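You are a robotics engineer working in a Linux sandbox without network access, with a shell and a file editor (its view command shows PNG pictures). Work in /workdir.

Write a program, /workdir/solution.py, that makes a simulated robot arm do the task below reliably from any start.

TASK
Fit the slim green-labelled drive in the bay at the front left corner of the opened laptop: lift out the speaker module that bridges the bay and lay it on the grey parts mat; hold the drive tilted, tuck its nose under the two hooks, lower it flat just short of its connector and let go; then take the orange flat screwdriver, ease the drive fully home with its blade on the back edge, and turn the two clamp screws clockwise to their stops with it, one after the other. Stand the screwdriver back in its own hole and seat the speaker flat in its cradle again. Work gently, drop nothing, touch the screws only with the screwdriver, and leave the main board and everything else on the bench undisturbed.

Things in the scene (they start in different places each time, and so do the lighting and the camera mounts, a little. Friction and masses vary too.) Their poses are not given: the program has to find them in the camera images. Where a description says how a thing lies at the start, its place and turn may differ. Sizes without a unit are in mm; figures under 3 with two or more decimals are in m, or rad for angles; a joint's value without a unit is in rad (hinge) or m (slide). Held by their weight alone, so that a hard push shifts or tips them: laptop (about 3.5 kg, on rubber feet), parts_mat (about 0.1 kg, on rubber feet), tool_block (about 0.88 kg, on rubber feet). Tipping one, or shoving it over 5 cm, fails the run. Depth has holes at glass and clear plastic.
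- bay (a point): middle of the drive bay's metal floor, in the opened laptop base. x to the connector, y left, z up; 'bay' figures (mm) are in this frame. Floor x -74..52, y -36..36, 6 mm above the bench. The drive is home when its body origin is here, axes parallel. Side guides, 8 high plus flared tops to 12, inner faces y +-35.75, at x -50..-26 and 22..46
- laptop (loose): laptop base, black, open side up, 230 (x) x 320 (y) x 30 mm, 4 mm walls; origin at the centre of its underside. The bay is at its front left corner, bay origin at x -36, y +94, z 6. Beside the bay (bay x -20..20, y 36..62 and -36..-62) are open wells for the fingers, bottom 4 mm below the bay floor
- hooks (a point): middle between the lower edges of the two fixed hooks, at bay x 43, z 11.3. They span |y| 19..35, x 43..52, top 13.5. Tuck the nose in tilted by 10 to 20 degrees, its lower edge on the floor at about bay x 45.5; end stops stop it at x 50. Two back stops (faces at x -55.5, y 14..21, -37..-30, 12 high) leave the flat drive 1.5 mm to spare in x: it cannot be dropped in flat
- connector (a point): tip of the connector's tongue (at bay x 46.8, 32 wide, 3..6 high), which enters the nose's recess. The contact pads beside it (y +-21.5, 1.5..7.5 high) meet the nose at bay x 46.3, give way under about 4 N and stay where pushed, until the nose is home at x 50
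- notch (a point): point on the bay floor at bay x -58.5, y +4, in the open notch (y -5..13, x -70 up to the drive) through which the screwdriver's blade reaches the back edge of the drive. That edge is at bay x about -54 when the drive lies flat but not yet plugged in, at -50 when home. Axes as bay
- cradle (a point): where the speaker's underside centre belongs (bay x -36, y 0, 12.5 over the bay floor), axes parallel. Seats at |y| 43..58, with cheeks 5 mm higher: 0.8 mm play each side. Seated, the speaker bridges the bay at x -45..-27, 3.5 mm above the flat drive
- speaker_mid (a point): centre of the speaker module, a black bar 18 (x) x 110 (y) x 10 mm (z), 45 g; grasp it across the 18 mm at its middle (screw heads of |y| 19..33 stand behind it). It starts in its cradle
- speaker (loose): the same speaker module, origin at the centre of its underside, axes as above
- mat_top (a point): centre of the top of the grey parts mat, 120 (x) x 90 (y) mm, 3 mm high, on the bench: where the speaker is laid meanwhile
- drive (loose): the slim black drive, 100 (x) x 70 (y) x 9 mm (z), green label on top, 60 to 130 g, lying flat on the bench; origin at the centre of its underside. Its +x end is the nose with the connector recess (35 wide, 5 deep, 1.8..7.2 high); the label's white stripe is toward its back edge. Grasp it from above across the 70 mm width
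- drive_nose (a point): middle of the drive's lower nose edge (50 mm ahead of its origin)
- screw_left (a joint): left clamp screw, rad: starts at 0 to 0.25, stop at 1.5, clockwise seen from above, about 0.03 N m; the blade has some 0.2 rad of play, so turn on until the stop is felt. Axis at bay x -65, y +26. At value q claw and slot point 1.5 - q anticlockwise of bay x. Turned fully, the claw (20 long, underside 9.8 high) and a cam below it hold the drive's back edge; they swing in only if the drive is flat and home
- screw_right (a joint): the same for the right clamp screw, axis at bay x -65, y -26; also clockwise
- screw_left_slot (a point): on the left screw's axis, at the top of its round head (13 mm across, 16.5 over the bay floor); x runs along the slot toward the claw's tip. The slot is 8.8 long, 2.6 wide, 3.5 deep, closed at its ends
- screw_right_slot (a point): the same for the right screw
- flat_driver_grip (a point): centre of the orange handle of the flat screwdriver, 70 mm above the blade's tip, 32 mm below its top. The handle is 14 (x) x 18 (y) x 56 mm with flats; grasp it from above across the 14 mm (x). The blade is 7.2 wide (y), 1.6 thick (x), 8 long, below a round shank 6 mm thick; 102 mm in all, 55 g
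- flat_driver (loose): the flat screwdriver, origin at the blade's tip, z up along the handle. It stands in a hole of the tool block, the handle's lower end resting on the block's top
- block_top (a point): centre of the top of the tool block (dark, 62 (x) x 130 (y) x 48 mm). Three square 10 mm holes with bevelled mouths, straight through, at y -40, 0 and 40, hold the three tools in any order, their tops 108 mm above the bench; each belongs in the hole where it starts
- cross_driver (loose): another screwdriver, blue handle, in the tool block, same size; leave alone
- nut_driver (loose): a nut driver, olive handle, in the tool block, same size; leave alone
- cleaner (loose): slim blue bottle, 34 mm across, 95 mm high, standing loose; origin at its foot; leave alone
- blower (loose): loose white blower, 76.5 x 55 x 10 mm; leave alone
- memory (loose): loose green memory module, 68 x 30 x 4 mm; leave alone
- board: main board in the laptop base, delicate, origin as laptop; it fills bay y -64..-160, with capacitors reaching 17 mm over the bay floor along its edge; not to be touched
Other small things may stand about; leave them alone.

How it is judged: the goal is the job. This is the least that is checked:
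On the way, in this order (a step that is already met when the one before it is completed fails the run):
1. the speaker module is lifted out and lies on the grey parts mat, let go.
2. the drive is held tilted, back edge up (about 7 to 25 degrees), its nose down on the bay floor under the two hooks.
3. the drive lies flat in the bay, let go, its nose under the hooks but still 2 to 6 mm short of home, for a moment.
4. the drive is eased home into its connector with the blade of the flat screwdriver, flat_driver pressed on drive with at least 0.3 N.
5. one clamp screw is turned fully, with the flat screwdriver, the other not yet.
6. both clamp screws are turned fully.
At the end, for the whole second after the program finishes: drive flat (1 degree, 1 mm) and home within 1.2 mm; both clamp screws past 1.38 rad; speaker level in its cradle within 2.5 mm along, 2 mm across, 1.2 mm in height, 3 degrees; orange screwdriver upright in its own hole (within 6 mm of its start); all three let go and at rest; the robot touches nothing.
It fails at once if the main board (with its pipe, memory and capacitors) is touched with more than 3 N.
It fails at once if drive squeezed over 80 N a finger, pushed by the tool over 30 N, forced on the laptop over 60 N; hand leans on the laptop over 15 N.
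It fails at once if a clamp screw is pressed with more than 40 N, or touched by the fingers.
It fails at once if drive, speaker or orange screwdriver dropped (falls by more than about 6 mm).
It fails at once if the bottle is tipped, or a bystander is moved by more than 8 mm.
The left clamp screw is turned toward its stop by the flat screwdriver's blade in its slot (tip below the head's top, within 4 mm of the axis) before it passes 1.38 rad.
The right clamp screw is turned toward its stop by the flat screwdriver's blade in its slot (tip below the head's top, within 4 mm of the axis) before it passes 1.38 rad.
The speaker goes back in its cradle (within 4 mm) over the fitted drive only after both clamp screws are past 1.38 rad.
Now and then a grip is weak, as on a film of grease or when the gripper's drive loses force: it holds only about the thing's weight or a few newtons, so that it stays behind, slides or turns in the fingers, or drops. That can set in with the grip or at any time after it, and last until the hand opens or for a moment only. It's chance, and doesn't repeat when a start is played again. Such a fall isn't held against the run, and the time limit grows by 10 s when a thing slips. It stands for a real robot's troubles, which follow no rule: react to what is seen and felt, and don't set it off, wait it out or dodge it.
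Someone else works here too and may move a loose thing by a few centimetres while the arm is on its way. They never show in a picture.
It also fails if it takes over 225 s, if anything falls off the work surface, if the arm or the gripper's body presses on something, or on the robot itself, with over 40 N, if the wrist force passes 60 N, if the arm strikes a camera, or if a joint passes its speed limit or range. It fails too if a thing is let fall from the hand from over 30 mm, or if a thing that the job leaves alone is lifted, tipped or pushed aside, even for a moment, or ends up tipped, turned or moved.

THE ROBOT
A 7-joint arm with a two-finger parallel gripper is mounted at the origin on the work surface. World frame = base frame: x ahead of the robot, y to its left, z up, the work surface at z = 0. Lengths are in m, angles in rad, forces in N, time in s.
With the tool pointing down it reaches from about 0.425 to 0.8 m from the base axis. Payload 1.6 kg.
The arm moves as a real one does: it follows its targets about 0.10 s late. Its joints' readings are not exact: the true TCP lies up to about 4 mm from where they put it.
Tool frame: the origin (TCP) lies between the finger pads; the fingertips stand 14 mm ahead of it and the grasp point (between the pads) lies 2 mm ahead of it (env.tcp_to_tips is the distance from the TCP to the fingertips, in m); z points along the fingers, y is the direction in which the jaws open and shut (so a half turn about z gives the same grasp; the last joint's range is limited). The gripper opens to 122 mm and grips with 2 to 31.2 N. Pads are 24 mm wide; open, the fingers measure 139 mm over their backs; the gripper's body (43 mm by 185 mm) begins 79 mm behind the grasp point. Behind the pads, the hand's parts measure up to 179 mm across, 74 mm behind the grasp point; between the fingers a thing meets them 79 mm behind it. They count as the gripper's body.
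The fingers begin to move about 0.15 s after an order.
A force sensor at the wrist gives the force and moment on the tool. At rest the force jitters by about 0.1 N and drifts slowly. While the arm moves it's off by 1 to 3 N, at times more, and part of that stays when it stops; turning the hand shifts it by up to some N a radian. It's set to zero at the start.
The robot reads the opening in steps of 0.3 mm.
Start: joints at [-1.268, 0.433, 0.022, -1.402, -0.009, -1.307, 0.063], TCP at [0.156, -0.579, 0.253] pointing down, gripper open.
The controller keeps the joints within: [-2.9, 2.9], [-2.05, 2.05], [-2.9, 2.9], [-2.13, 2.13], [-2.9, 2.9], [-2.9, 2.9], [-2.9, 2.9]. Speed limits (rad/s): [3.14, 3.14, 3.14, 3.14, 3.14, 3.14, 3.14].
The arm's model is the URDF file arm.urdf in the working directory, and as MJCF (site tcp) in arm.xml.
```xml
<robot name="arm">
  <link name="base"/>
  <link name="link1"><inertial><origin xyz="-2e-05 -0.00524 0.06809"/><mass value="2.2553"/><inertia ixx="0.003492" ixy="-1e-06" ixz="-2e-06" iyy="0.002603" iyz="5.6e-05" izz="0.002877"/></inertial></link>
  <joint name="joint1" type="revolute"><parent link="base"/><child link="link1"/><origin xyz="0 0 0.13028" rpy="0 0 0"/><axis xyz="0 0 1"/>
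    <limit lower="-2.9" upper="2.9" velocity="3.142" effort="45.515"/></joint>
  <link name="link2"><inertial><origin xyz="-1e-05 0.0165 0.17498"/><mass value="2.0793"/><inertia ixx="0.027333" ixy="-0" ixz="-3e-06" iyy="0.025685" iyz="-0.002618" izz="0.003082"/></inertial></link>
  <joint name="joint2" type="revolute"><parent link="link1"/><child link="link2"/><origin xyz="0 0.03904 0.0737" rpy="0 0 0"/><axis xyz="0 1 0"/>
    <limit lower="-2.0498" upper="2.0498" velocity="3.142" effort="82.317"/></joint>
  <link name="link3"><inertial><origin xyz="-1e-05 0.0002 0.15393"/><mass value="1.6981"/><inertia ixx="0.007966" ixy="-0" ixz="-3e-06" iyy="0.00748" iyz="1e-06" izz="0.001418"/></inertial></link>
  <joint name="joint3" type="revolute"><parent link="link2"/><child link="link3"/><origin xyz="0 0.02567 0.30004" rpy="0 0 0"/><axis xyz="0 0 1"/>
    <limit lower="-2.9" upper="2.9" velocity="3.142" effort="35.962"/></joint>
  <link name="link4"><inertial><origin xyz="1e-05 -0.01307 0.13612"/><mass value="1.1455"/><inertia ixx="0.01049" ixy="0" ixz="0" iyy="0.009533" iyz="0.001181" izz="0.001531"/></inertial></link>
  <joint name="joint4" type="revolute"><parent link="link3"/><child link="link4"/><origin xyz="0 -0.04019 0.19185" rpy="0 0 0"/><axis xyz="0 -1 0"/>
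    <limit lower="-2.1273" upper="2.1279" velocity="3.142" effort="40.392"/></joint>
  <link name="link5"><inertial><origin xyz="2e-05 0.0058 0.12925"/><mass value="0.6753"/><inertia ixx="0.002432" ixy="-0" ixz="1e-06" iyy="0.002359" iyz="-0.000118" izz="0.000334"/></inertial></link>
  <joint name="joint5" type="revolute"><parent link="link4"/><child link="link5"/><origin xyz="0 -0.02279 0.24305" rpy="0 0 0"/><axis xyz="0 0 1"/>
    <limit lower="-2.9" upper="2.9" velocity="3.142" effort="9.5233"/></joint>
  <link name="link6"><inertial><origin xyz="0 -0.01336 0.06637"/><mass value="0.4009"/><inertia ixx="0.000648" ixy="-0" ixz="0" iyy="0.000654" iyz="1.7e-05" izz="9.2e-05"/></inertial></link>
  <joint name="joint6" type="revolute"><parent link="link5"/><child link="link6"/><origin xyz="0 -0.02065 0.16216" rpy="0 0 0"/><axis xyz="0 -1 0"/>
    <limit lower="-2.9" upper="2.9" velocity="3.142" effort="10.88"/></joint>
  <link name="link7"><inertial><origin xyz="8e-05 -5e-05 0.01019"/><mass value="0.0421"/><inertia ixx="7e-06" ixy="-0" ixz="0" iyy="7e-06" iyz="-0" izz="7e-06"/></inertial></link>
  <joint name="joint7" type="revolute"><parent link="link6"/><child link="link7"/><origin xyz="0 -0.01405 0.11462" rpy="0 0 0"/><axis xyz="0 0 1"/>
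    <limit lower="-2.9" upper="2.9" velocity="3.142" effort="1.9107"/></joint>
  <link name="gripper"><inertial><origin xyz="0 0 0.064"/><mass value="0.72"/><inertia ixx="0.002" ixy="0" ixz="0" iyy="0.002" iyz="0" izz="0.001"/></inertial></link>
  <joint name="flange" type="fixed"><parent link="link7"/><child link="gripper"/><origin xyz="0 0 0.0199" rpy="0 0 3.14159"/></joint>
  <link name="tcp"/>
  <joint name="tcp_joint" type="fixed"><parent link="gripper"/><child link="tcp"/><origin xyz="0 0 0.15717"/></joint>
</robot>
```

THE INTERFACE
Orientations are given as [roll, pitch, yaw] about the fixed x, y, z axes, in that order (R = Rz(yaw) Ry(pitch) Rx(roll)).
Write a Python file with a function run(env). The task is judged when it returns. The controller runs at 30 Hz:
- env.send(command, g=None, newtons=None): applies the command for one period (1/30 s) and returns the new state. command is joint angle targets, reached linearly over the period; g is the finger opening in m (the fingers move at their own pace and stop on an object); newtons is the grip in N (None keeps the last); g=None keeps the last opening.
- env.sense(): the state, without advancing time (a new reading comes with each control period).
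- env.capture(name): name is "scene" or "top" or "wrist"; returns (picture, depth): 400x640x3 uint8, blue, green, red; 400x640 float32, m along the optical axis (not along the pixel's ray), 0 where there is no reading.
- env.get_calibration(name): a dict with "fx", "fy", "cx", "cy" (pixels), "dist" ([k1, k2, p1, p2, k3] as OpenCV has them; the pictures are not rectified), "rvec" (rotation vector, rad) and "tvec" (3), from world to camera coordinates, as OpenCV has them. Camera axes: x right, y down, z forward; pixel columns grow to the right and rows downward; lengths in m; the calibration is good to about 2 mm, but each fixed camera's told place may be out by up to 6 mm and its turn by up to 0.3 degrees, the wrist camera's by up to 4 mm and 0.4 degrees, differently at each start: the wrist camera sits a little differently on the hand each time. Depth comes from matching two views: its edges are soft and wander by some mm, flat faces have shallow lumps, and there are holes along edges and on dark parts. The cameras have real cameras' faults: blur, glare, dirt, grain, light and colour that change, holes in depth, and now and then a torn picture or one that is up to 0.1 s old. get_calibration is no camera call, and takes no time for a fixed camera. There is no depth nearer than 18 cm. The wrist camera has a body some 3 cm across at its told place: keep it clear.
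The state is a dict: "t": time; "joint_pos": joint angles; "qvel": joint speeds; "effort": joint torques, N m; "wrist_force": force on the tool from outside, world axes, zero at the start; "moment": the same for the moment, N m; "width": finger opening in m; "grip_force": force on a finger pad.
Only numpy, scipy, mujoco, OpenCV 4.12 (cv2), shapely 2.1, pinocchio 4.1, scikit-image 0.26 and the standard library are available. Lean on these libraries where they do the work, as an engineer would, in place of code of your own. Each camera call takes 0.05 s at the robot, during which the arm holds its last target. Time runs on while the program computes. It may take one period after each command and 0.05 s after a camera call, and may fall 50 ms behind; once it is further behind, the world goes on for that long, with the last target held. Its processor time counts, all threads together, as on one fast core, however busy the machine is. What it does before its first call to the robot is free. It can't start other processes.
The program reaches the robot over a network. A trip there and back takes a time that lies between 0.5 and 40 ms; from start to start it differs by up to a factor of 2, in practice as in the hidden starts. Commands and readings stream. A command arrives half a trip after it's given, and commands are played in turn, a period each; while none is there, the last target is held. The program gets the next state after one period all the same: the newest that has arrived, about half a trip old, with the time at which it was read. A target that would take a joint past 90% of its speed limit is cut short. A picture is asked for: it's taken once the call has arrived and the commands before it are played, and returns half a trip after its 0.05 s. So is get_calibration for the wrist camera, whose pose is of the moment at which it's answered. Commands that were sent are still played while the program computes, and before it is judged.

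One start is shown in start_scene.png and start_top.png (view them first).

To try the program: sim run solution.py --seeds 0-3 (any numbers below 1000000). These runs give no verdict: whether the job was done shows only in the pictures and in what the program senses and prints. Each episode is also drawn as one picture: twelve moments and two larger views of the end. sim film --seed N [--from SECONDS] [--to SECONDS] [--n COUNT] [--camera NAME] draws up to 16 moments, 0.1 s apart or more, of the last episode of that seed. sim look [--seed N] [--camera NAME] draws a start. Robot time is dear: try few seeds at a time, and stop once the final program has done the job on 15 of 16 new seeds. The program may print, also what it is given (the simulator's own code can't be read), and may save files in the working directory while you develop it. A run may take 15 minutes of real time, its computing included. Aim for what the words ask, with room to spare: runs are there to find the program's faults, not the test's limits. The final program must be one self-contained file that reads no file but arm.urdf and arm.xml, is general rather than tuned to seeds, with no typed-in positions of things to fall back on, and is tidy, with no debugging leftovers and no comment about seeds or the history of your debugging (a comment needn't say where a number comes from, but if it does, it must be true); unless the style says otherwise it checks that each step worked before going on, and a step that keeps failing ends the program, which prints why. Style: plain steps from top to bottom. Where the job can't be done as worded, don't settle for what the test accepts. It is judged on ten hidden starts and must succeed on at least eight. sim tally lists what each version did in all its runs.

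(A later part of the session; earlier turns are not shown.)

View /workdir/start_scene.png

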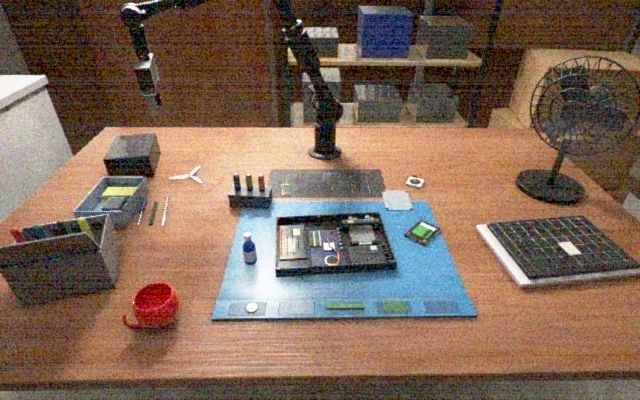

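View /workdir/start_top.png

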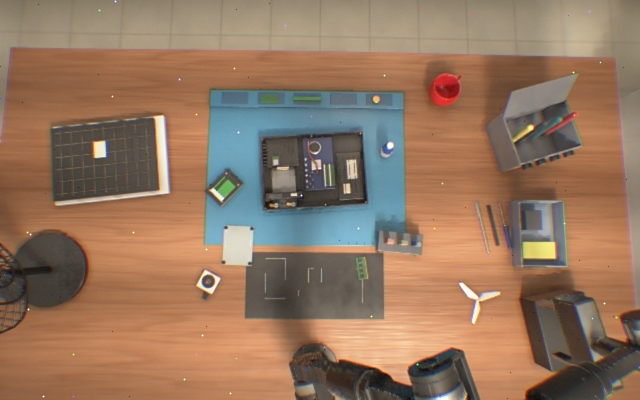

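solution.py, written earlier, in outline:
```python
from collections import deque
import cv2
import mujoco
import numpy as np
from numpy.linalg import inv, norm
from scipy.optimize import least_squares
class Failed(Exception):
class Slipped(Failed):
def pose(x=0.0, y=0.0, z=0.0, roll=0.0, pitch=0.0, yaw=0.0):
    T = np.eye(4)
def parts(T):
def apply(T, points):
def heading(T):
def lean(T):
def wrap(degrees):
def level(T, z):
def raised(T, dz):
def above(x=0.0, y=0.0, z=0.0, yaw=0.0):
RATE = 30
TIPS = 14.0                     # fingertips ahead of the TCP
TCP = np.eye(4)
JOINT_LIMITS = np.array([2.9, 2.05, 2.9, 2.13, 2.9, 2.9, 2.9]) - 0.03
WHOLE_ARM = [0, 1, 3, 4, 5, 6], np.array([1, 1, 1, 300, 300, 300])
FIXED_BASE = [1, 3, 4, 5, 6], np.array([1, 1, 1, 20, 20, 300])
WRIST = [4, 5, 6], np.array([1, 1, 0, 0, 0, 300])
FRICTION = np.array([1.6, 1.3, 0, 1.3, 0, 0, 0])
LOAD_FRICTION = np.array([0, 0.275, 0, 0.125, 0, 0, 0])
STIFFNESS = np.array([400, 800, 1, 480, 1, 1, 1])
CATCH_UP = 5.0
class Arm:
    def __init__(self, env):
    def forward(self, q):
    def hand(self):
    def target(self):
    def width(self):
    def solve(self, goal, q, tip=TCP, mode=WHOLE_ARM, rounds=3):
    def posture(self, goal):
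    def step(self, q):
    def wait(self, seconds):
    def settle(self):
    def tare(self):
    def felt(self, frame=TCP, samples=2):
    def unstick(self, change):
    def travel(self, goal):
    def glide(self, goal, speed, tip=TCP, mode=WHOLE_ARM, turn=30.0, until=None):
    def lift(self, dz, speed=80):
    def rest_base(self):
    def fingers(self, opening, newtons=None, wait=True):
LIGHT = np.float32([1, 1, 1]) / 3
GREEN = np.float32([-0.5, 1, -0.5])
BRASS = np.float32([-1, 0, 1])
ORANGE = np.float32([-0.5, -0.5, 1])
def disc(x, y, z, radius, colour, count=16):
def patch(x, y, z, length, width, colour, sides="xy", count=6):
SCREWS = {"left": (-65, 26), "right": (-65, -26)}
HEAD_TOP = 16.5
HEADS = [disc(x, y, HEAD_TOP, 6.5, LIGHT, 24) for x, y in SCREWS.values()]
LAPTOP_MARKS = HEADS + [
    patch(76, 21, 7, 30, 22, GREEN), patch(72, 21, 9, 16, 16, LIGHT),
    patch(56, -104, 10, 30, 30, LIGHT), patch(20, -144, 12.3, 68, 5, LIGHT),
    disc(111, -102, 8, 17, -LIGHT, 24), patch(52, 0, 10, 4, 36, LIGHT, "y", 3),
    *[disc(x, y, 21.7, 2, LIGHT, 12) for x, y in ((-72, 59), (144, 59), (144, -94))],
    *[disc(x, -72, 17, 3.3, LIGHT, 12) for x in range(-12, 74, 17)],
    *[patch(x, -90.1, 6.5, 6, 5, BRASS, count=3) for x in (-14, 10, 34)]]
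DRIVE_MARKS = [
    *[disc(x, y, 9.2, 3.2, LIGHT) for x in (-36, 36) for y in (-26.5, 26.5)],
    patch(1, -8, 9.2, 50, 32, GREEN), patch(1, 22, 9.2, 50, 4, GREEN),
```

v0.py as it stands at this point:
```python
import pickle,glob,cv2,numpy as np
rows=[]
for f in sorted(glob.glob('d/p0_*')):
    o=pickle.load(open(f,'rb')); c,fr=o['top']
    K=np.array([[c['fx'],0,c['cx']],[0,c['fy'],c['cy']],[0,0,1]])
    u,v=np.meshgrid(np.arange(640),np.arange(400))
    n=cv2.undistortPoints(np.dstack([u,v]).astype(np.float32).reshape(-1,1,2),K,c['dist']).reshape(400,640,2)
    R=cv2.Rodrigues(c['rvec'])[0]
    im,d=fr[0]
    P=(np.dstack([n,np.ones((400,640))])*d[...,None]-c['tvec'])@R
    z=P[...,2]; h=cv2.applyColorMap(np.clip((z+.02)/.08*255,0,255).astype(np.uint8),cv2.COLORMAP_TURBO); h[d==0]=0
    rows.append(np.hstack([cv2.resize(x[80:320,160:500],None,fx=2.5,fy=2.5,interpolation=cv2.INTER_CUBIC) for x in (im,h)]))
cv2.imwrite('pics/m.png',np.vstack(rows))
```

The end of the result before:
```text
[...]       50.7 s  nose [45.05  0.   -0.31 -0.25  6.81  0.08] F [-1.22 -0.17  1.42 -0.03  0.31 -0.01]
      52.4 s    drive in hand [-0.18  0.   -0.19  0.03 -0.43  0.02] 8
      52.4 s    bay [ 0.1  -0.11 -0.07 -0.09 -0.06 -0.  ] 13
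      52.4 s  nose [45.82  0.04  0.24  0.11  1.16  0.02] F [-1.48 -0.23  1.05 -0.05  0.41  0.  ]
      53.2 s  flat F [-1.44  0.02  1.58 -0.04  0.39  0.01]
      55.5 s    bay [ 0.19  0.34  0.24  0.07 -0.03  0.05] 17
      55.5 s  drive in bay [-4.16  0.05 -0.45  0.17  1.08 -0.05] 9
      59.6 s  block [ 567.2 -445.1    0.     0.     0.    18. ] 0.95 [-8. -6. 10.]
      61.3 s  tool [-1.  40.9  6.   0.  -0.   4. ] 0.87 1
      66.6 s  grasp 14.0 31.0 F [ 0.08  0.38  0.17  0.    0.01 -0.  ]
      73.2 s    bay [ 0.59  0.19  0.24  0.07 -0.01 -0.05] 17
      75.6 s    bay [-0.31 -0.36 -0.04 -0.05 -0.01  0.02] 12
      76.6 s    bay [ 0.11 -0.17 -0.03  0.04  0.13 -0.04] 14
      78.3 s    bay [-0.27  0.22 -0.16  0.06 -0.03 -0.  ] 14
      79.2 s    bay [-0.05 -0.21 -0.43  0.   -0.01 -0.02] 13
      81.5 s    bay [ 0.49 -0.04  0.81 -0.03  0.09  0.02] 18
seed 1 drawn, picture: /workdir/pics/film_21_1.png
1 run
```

```bash
cd /workdir; cat > sheet.py <<'E'
import pickle,sys,cv2,numpy as np
log,views,fin=pickle.load(open(f'd/r_{sys.argv[1]}.pkl','rb'))
t0,t1=float(sys.argv[2]),float(sys.argv[3]); mode=sys.argv[4] if len(sys.argv)>4 else ''
V=[v for v in views if t0<=v['t']<=t1]; ims=[]
for v in V:
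    im=v['image'].copy()
    im=cv2.resize(im[150:310,260:420],None,fx=3,fy=3,interpolation=cv2.INTER_CUBIC) if mode=='z' else cv2.resize(im,(480,300),interpolation=cv2.INTER_AREA)
    cv2.putText(im,'%.1f'%v['t'],(4,16),0,.55,(0,255,255),2); ims.append(im)
while len(ims)%4: ims.append(ims[0]*0)
cv2.imwrite(sys.argv[5] if len(sys.argv)>5 else 'pics/m.png',np.vstack([np.hstack(ims[i:i+4]) for i in range(0,len(ims),4)]))
E
python3 sheet.py 0.4968 17 68; python3 sheet.py 0.4968 66 90 z pics/m1.png
```

View /workdir/pics/m.png

View /workdir/pics/m1.png

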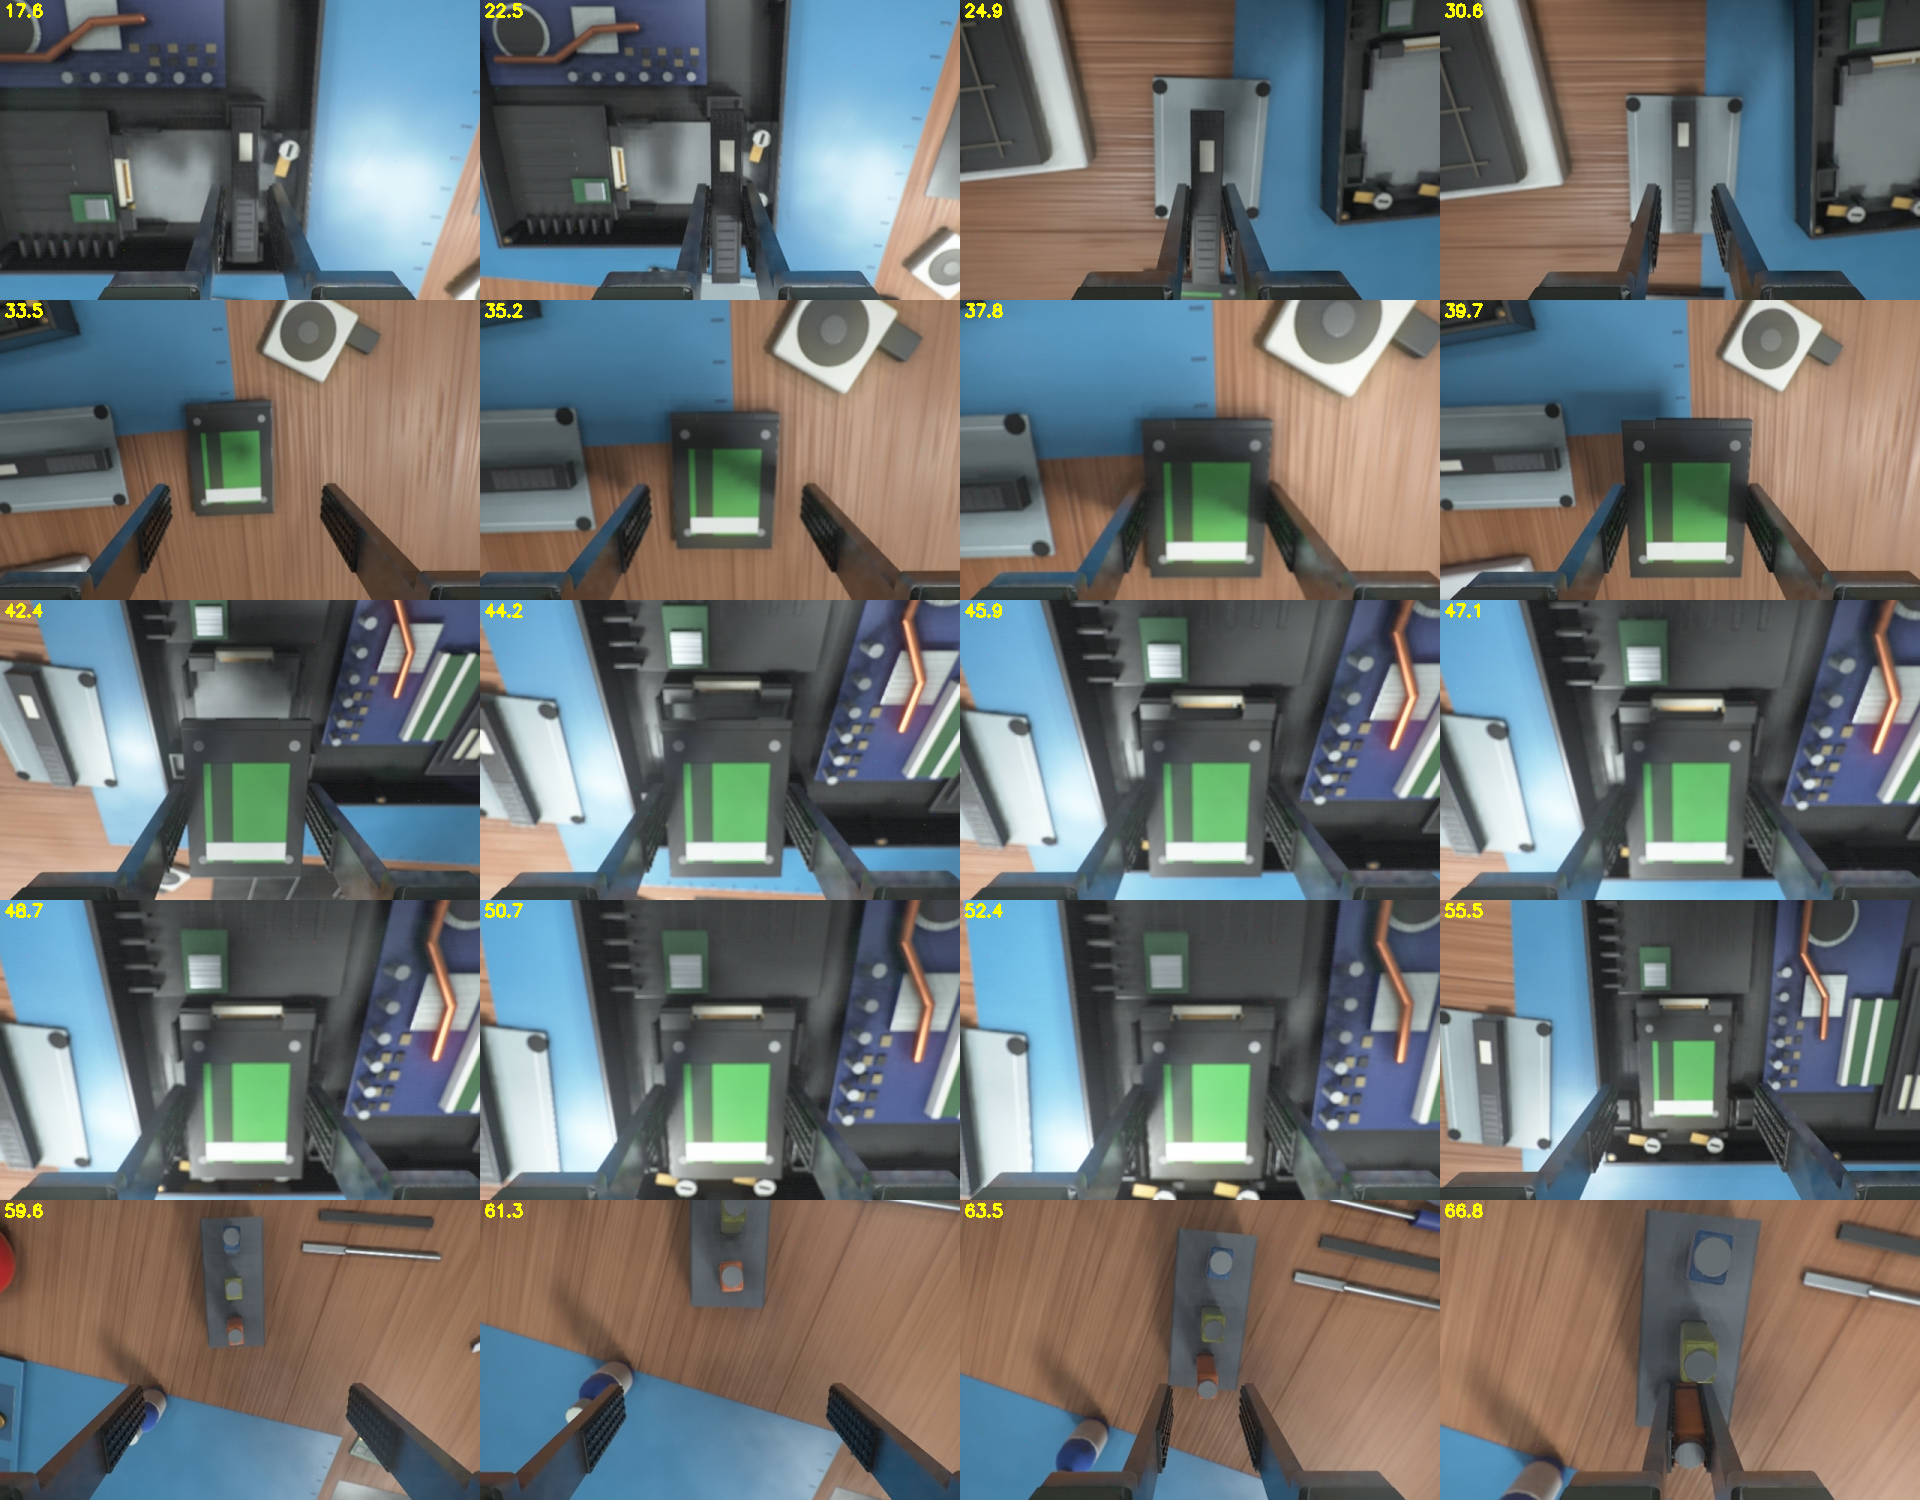

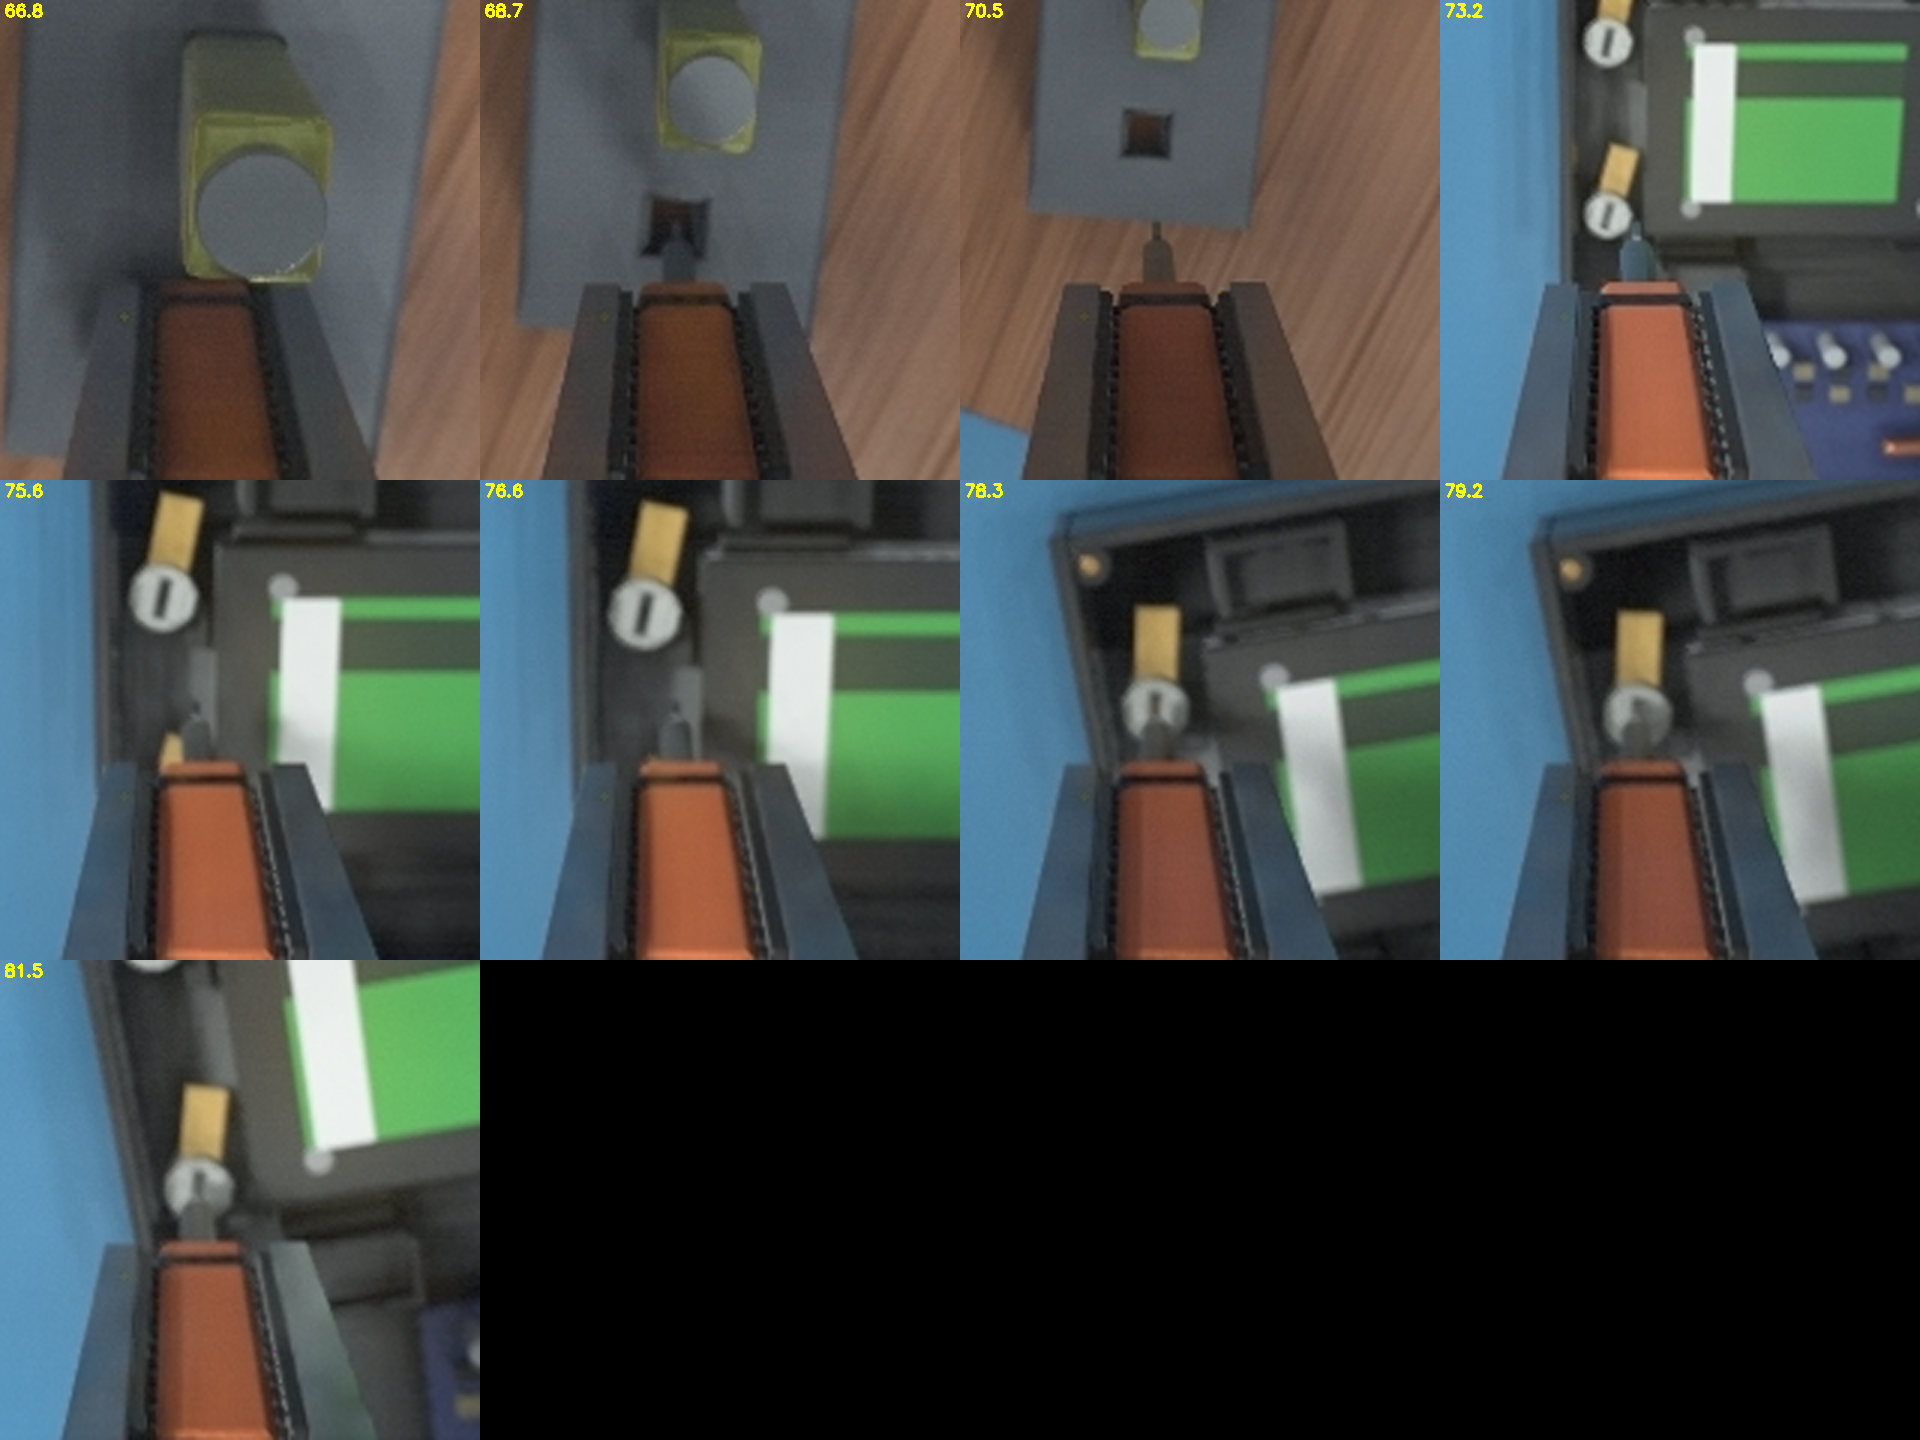

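```bash
cd /workdir; cat > tools.py <<'E'
from solution import *
import pickle
np.set_printoptions(suppress=True,linewidth=200,precision=2)
def load(tag): return pickle.load(open(f'd/r_{tag}.pkl','rb'))
def mk(d):
    v=View.__new__(View); v.image=d['image'].astype(np.float32); v.depth=d['depth'].astype(np.float32); v.K=d['K']; v.camera=d['camera']; v.hand=d['hand']; v.hidden=np.zeros((400,640),np.uint8)
    gap=d['width']/2
    for side in (-1,1): v.hide(v.hand,((-14,14),(side*(gap-1),side*(gap+12)),(-80,16)))
    return v
def at(views,t): return min(views,key=lambda v:abs(v['t']-t))
def zoom(v,x0,x1,y0,y1,k,pts=()):
    o=cv2.resize(v.image[y0:y1,x0:x1].astype(np.uint8),None,fx=k,fy=k,interpolation=cv2.INTER_CUBIC)
    for p in pts: cv2.circle(o,tuple((((p-[x0,y0]+.5)*k-.5)*16).astype(int)),24,(0,255,0),-1,cv2.LINE_AA,4)
    return o
E
cat > a1.py <<'E'
from tools import *
log,V,fin=load('0.4968'); g=fin['grip']; out=[]
for t in (66.8,70.5,73.2,78.3):
    v=mk(at(V,t)); P=[(x,9,z) for x in (-7,7) for z in (42,50,60,70,80,90,98)]+[(0,3.6,0),(-3,0,10),(3,0,10)]+list(CAP_MARKS[0][0])
    out.append(zoom(v,295,385,210,400,5,v.project(v.hand@g,P) if t!=73.2 else ()))
cv2.imwrite('pics/m.png',np.hstack(out))
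# mark offsets
for name,marks,ts,T0 in (('drive',DRIVE_MARKS,(55.5,73.2,75.6,78.3,81.5),pose(x=-4.1)),('speaker',SPEAKER_MARKS,(6.4,8.7,11.1,13.1,17.6),CRADLE@pose(y=.5))):
  for t in ts:
    d=at(V,t); v=mk(d); bay,n=v.fit(LAPTOP_MARKS,d['bay'],np.array([3,3,3,.3,.3,1])); T=bay@T0; row=[]
    for m in marks:
        s=v.spot(m,T,3)
        if s is None: row.append('     --     '); continue
        C=inv(T)@v.camera; r=C[:3,:3]@inv(v.K)@np.r_[s[1],1]; p=C[:3,3]+r*(s[0][2]-C[2,3])/r[2]; row.append('%5.2f,%5.2f '%tuple((p-s[0])[:2]))
    print(name,t,''.join(row))
E
python3 a1.py
```

View /workdir/pics/m.png

```text
drive 55.5  0.10, 0.45  0.15,-0.21  0.35, 0.29  0.36,-0.17  0.20, 0.03  0.27, 0.16  0.00,-1.24  0.22, 0.04 -0.95, 0.01 
drive 73.2  0.50, 0.45  0.42,-0.27  0.57, 0.23  0.53,-0.21  0.13,-0.02  0.11, 0.05  0.35,-1.88  2.70,-0.04 -0.90,-0.01 
drive 75.6      --      0.41,-0.30  0.63, 0.29  0.66,-0.18  0.59,-0.14  0.39, 0.01  0.52, 0.68  1.32,-0.17  1.98,-0.11 
drive 78.3      --      0.35,-0.29  0.64, 0.27  0.50,-0.19  0.17,-0.20  0.19, 0.01      --      0.03,-0.16  0.66,-0.13 
drive 81.5  0.34, 0.47  0.27,-0.21  0.59, 0.26  0.45,-0.18  0.26,-0.05  0.19, 0.08  0.30,-1.96  0.62,-0.05  0.62,-0.06 
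speaker 6.4 -0.13, 0.12 -0.09,-0.46  0.62,-0.41  0.62,-0.40 -0.00,-0.25 -0.00,-0.31 -0.00,-0.15 -0.00,-0.15 
speaker 8.7 -0.26, 0.31 -1.09, 1.23  0.69,-0.13 -0.01,-0.05 -0.01,-0.02 -0.01,-0.02 -0.01, 0.00 -0.02, 0.03 
speaker 11.1 -0.04, 0.53  0.67,-0.16  0.65, 0.02 -0.00, 0.15 -0.00, 0.13  0.67,-0.03 -0.00, 0.04  0.01,-0.45 
speaker 13.1  0.05, 0.55      --          --          --          --          --          --          --     
speaker 17.6  0.01, 0.54  0.11, 0.07 -0.00, 0.30 -0.00, 0.39  1.02, 0.26 -0.00, 0.26  1.04, 0.25 -0.00, 0.41
```

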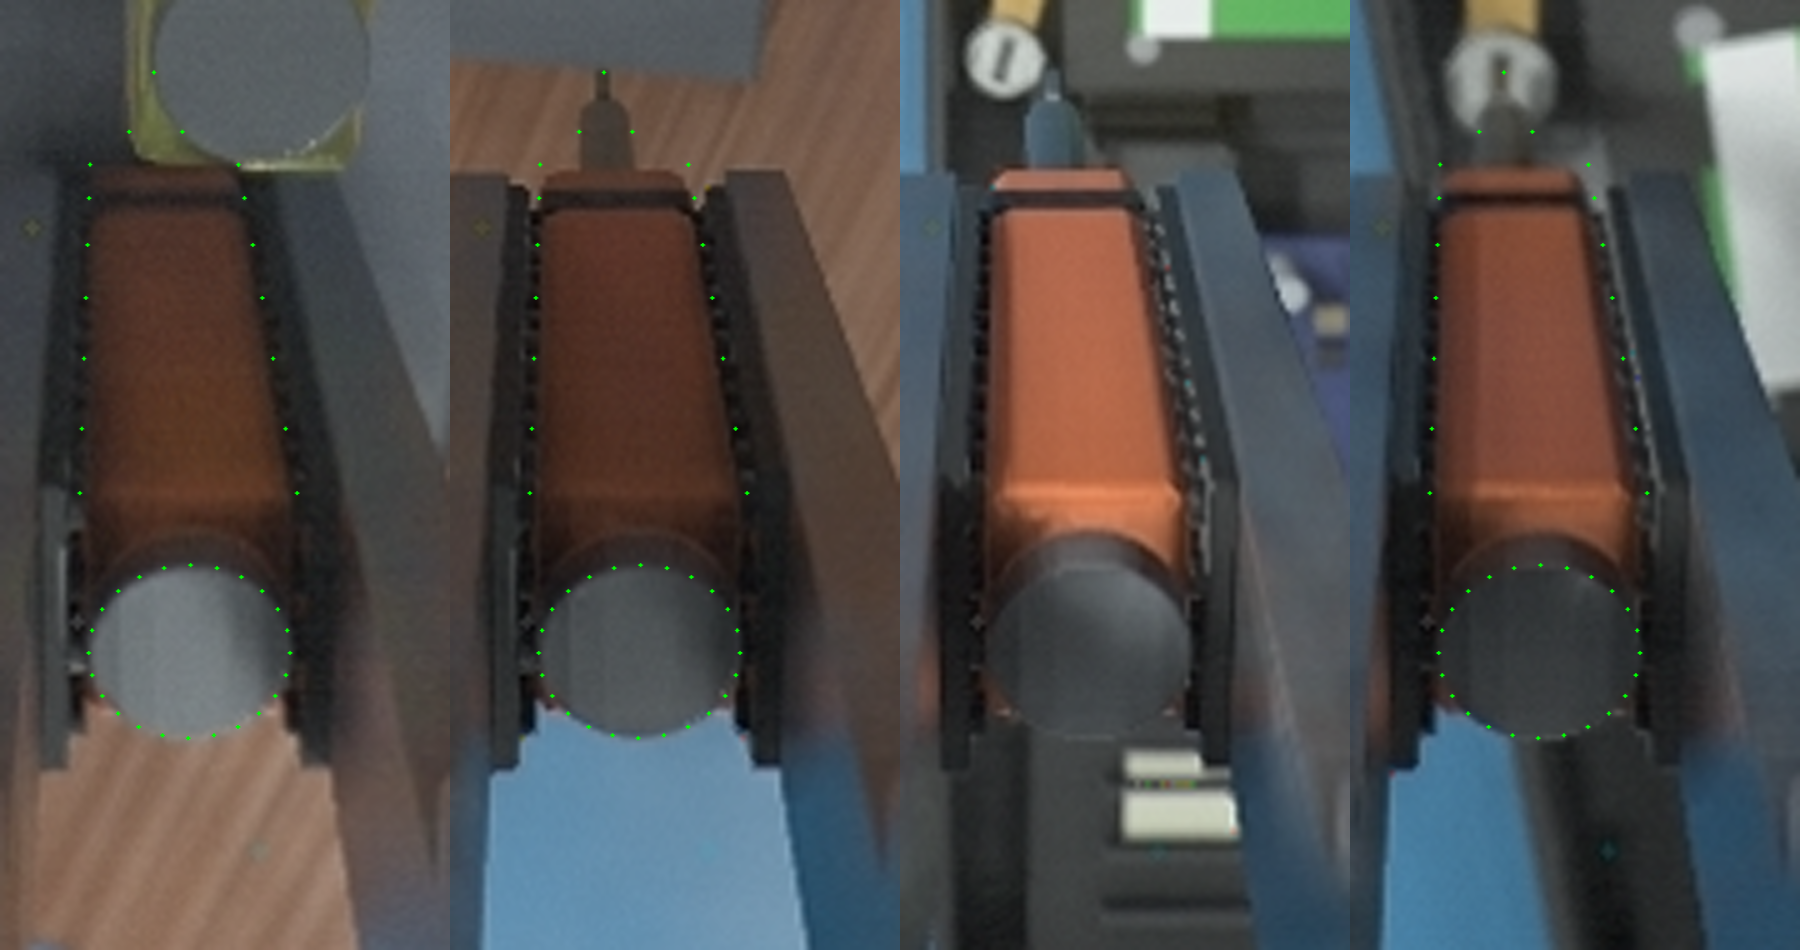

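```bash
cd /workdir; cat > a2.py <<'E'
from tools import *
log,V,fin=load('0.4968'); g=fin['grip']
for t in (66.8,70.5,73.2,78.3):
    v=mk(at(V,t)); z=np.arange(38,112,.25); px=v.project(v.hand@g,np.c_[0*z,0*z+9,z]); p=v.sample(px[None])[0]; o=(p@ORANGE)/(p[:,2]+10); print(t,' '.join('%d:%.2f'%(a,b) for a,b in zip(z[::8],o[::8])))
# speaker on mat, rectified
out=[]
for t in (30.6,33.5):
    d=at(V,t); v=mk(d); print([ (round(s,2),parts(T)) for s,T in v.search(v.tones(),SPEAKER_SKETCH,13,pose(527,358),40,range(0,360,3),1)[:2]])
    T=v.search(v.tones(),SPEAKER_SKETCH,13,pose(527,358),40,range(0,360,3),1)[0][1]; T,n=v.fit(SPEAKER_MARKS,raised(T,3),LYING*[1,1,.1,1,1,1]); print(n,parts(T))
    y,x=np.meshgrid(np.arange(-65,65,.08),np.arange(-14,14,.08)); im=v.sample(v.project(T,np.dstack([x,y,x*0+10]))).astype(np.uint8)
    for a in (-55,55,-30.8,26): cv2.line(im,(int((a+65)/.08),0),(int((a+65)/.08),150),(0,0,255))
    out.append(im); print('cam',(inv(T)@v.camera)[:3,3])
d=at(V,55.5); v=mk(d); 
for t in (55.5,8.7):
  d=at(V,t); v=mk(d); bay,n=v.fit(LAPTOP_MARKS,d['bay'],np.array([3,3,3,.3,.3,1]))
  y,x=np.meshgrid(np.arange(-65,65,.08),np.arange(-76,-48,.08)); im=v.sample(v.project(bay,np.dstack([x,y,x*0+12]))).astype(np.uint8)
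  for sy in (26,-26): 
    for r in (20,): cv2.circle(im,(int((sy+65)/.08),int(11/.08)),int(r/.08),(0,0,255))
  out.append(im)
cv2.imwrite('pics/m.png',np.vstack(out))
E
python3 a2.py
```

View /workdir/pics/m.png

```text
66.8 38:0.13 40:0.15 42:0.22 44:0.31 46:0.27 48:0.23 50:0.16 52:0.22 54:0.30 56:0.35 58:0.35 60:0.36 62:0.36 64:0.37 66:0.39 68:0.39 70:0.38 72:0.40 74:0.40 76:0.40 78:0.42 80:0.42 82:0.41 84:0.44 86:0.44 88:0.46 90:0.44 92:0.45 94:0.44 96:0.43 98:0.44 100:0.43 102:0.33 104:0.18 106:-0.01 108:-0.07 110:-0.07
70.5 38:0.14 40:0.16 42:0.22 44:0.31 46:0.32 48:0.25 50:0.17 52:0.28 54:0.37 56:0.43 58:0.43 60:0.43 62:0.44 64:0.44 66:0.44 68:0.43 70:0.42 72:0.43 74:0.43 76:0.40 78:0.41 80:0.41 82:0.42 84:0.41 86:0.41 88:0.41 90:0.42 92:0.42 94:0.43 96:0.43 98:0.42 100:0.41 102:0.30 104:0.16 106:-0.01 108:-0.08 110:-0.08
73.2 38:-0.29 40:-0.24 42:0.03 44:0.27 46:0.35 48:0.30 50:0.18 52:0.35 54:0.40 56:0.46 58:0.47 60:0.46 62:0.46 64:0.47 66:0.47 68:0.46 70:0.46 72:0.47 74:0.47 76:0.47 78:0.47 80:0.47 82:0.47 84:0.48 86:0.48 88:0.49 90:0.49 92:0.49 94:0.50 96:0.51 98:0.47 100:0.48 102:0.37 104:0.06 106:-0.04 108:-0.07 110:-0.08
78.3 38:0.06 40:0.12 42:0.26 44:0.36 46:0.40 48:0.39 50:0.48 52:0.38 54:0.41 56:0.46 58:0.47 60:0.47 62:0.46 64:0.46 66:0.46 68:0.45 70:0.44 72:0.44 74:0.44 76:0.44 78:0.44 80:0.44 82:0.44 84:0.44 86:0.44 88:0.44 90:0.45 92:0.46 94:0.45 96:0.48 98:0.46 100:0.47 102:0.38 104:0.13 106:0.02 108:-0.08 110:-0.08
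[(0.67, array([528.92, 358.08,   0.  ,   0.  ,   0.  ,  90.  ])), (0.31, array([505.32, 391.05,   0.  ,   0.  ,   0.  ,  69.  ]))]
7 [528.67 358.57   2.86  -0.07  -0.07  90.01]
cam [  3.61 -72.06 213.33]
[(0.46, array([529.92, 359.08,   0.  ,   0.  ,   0.  ,  90.  ])), (0.36, array([567.75, 344.75,   0.  ,   0.  ,   0.  ,  84.  ]))]
1 [529.34 359.34   3.    -0.    -0.    89.97]
cam [-56.13 171.68 224.76]
```

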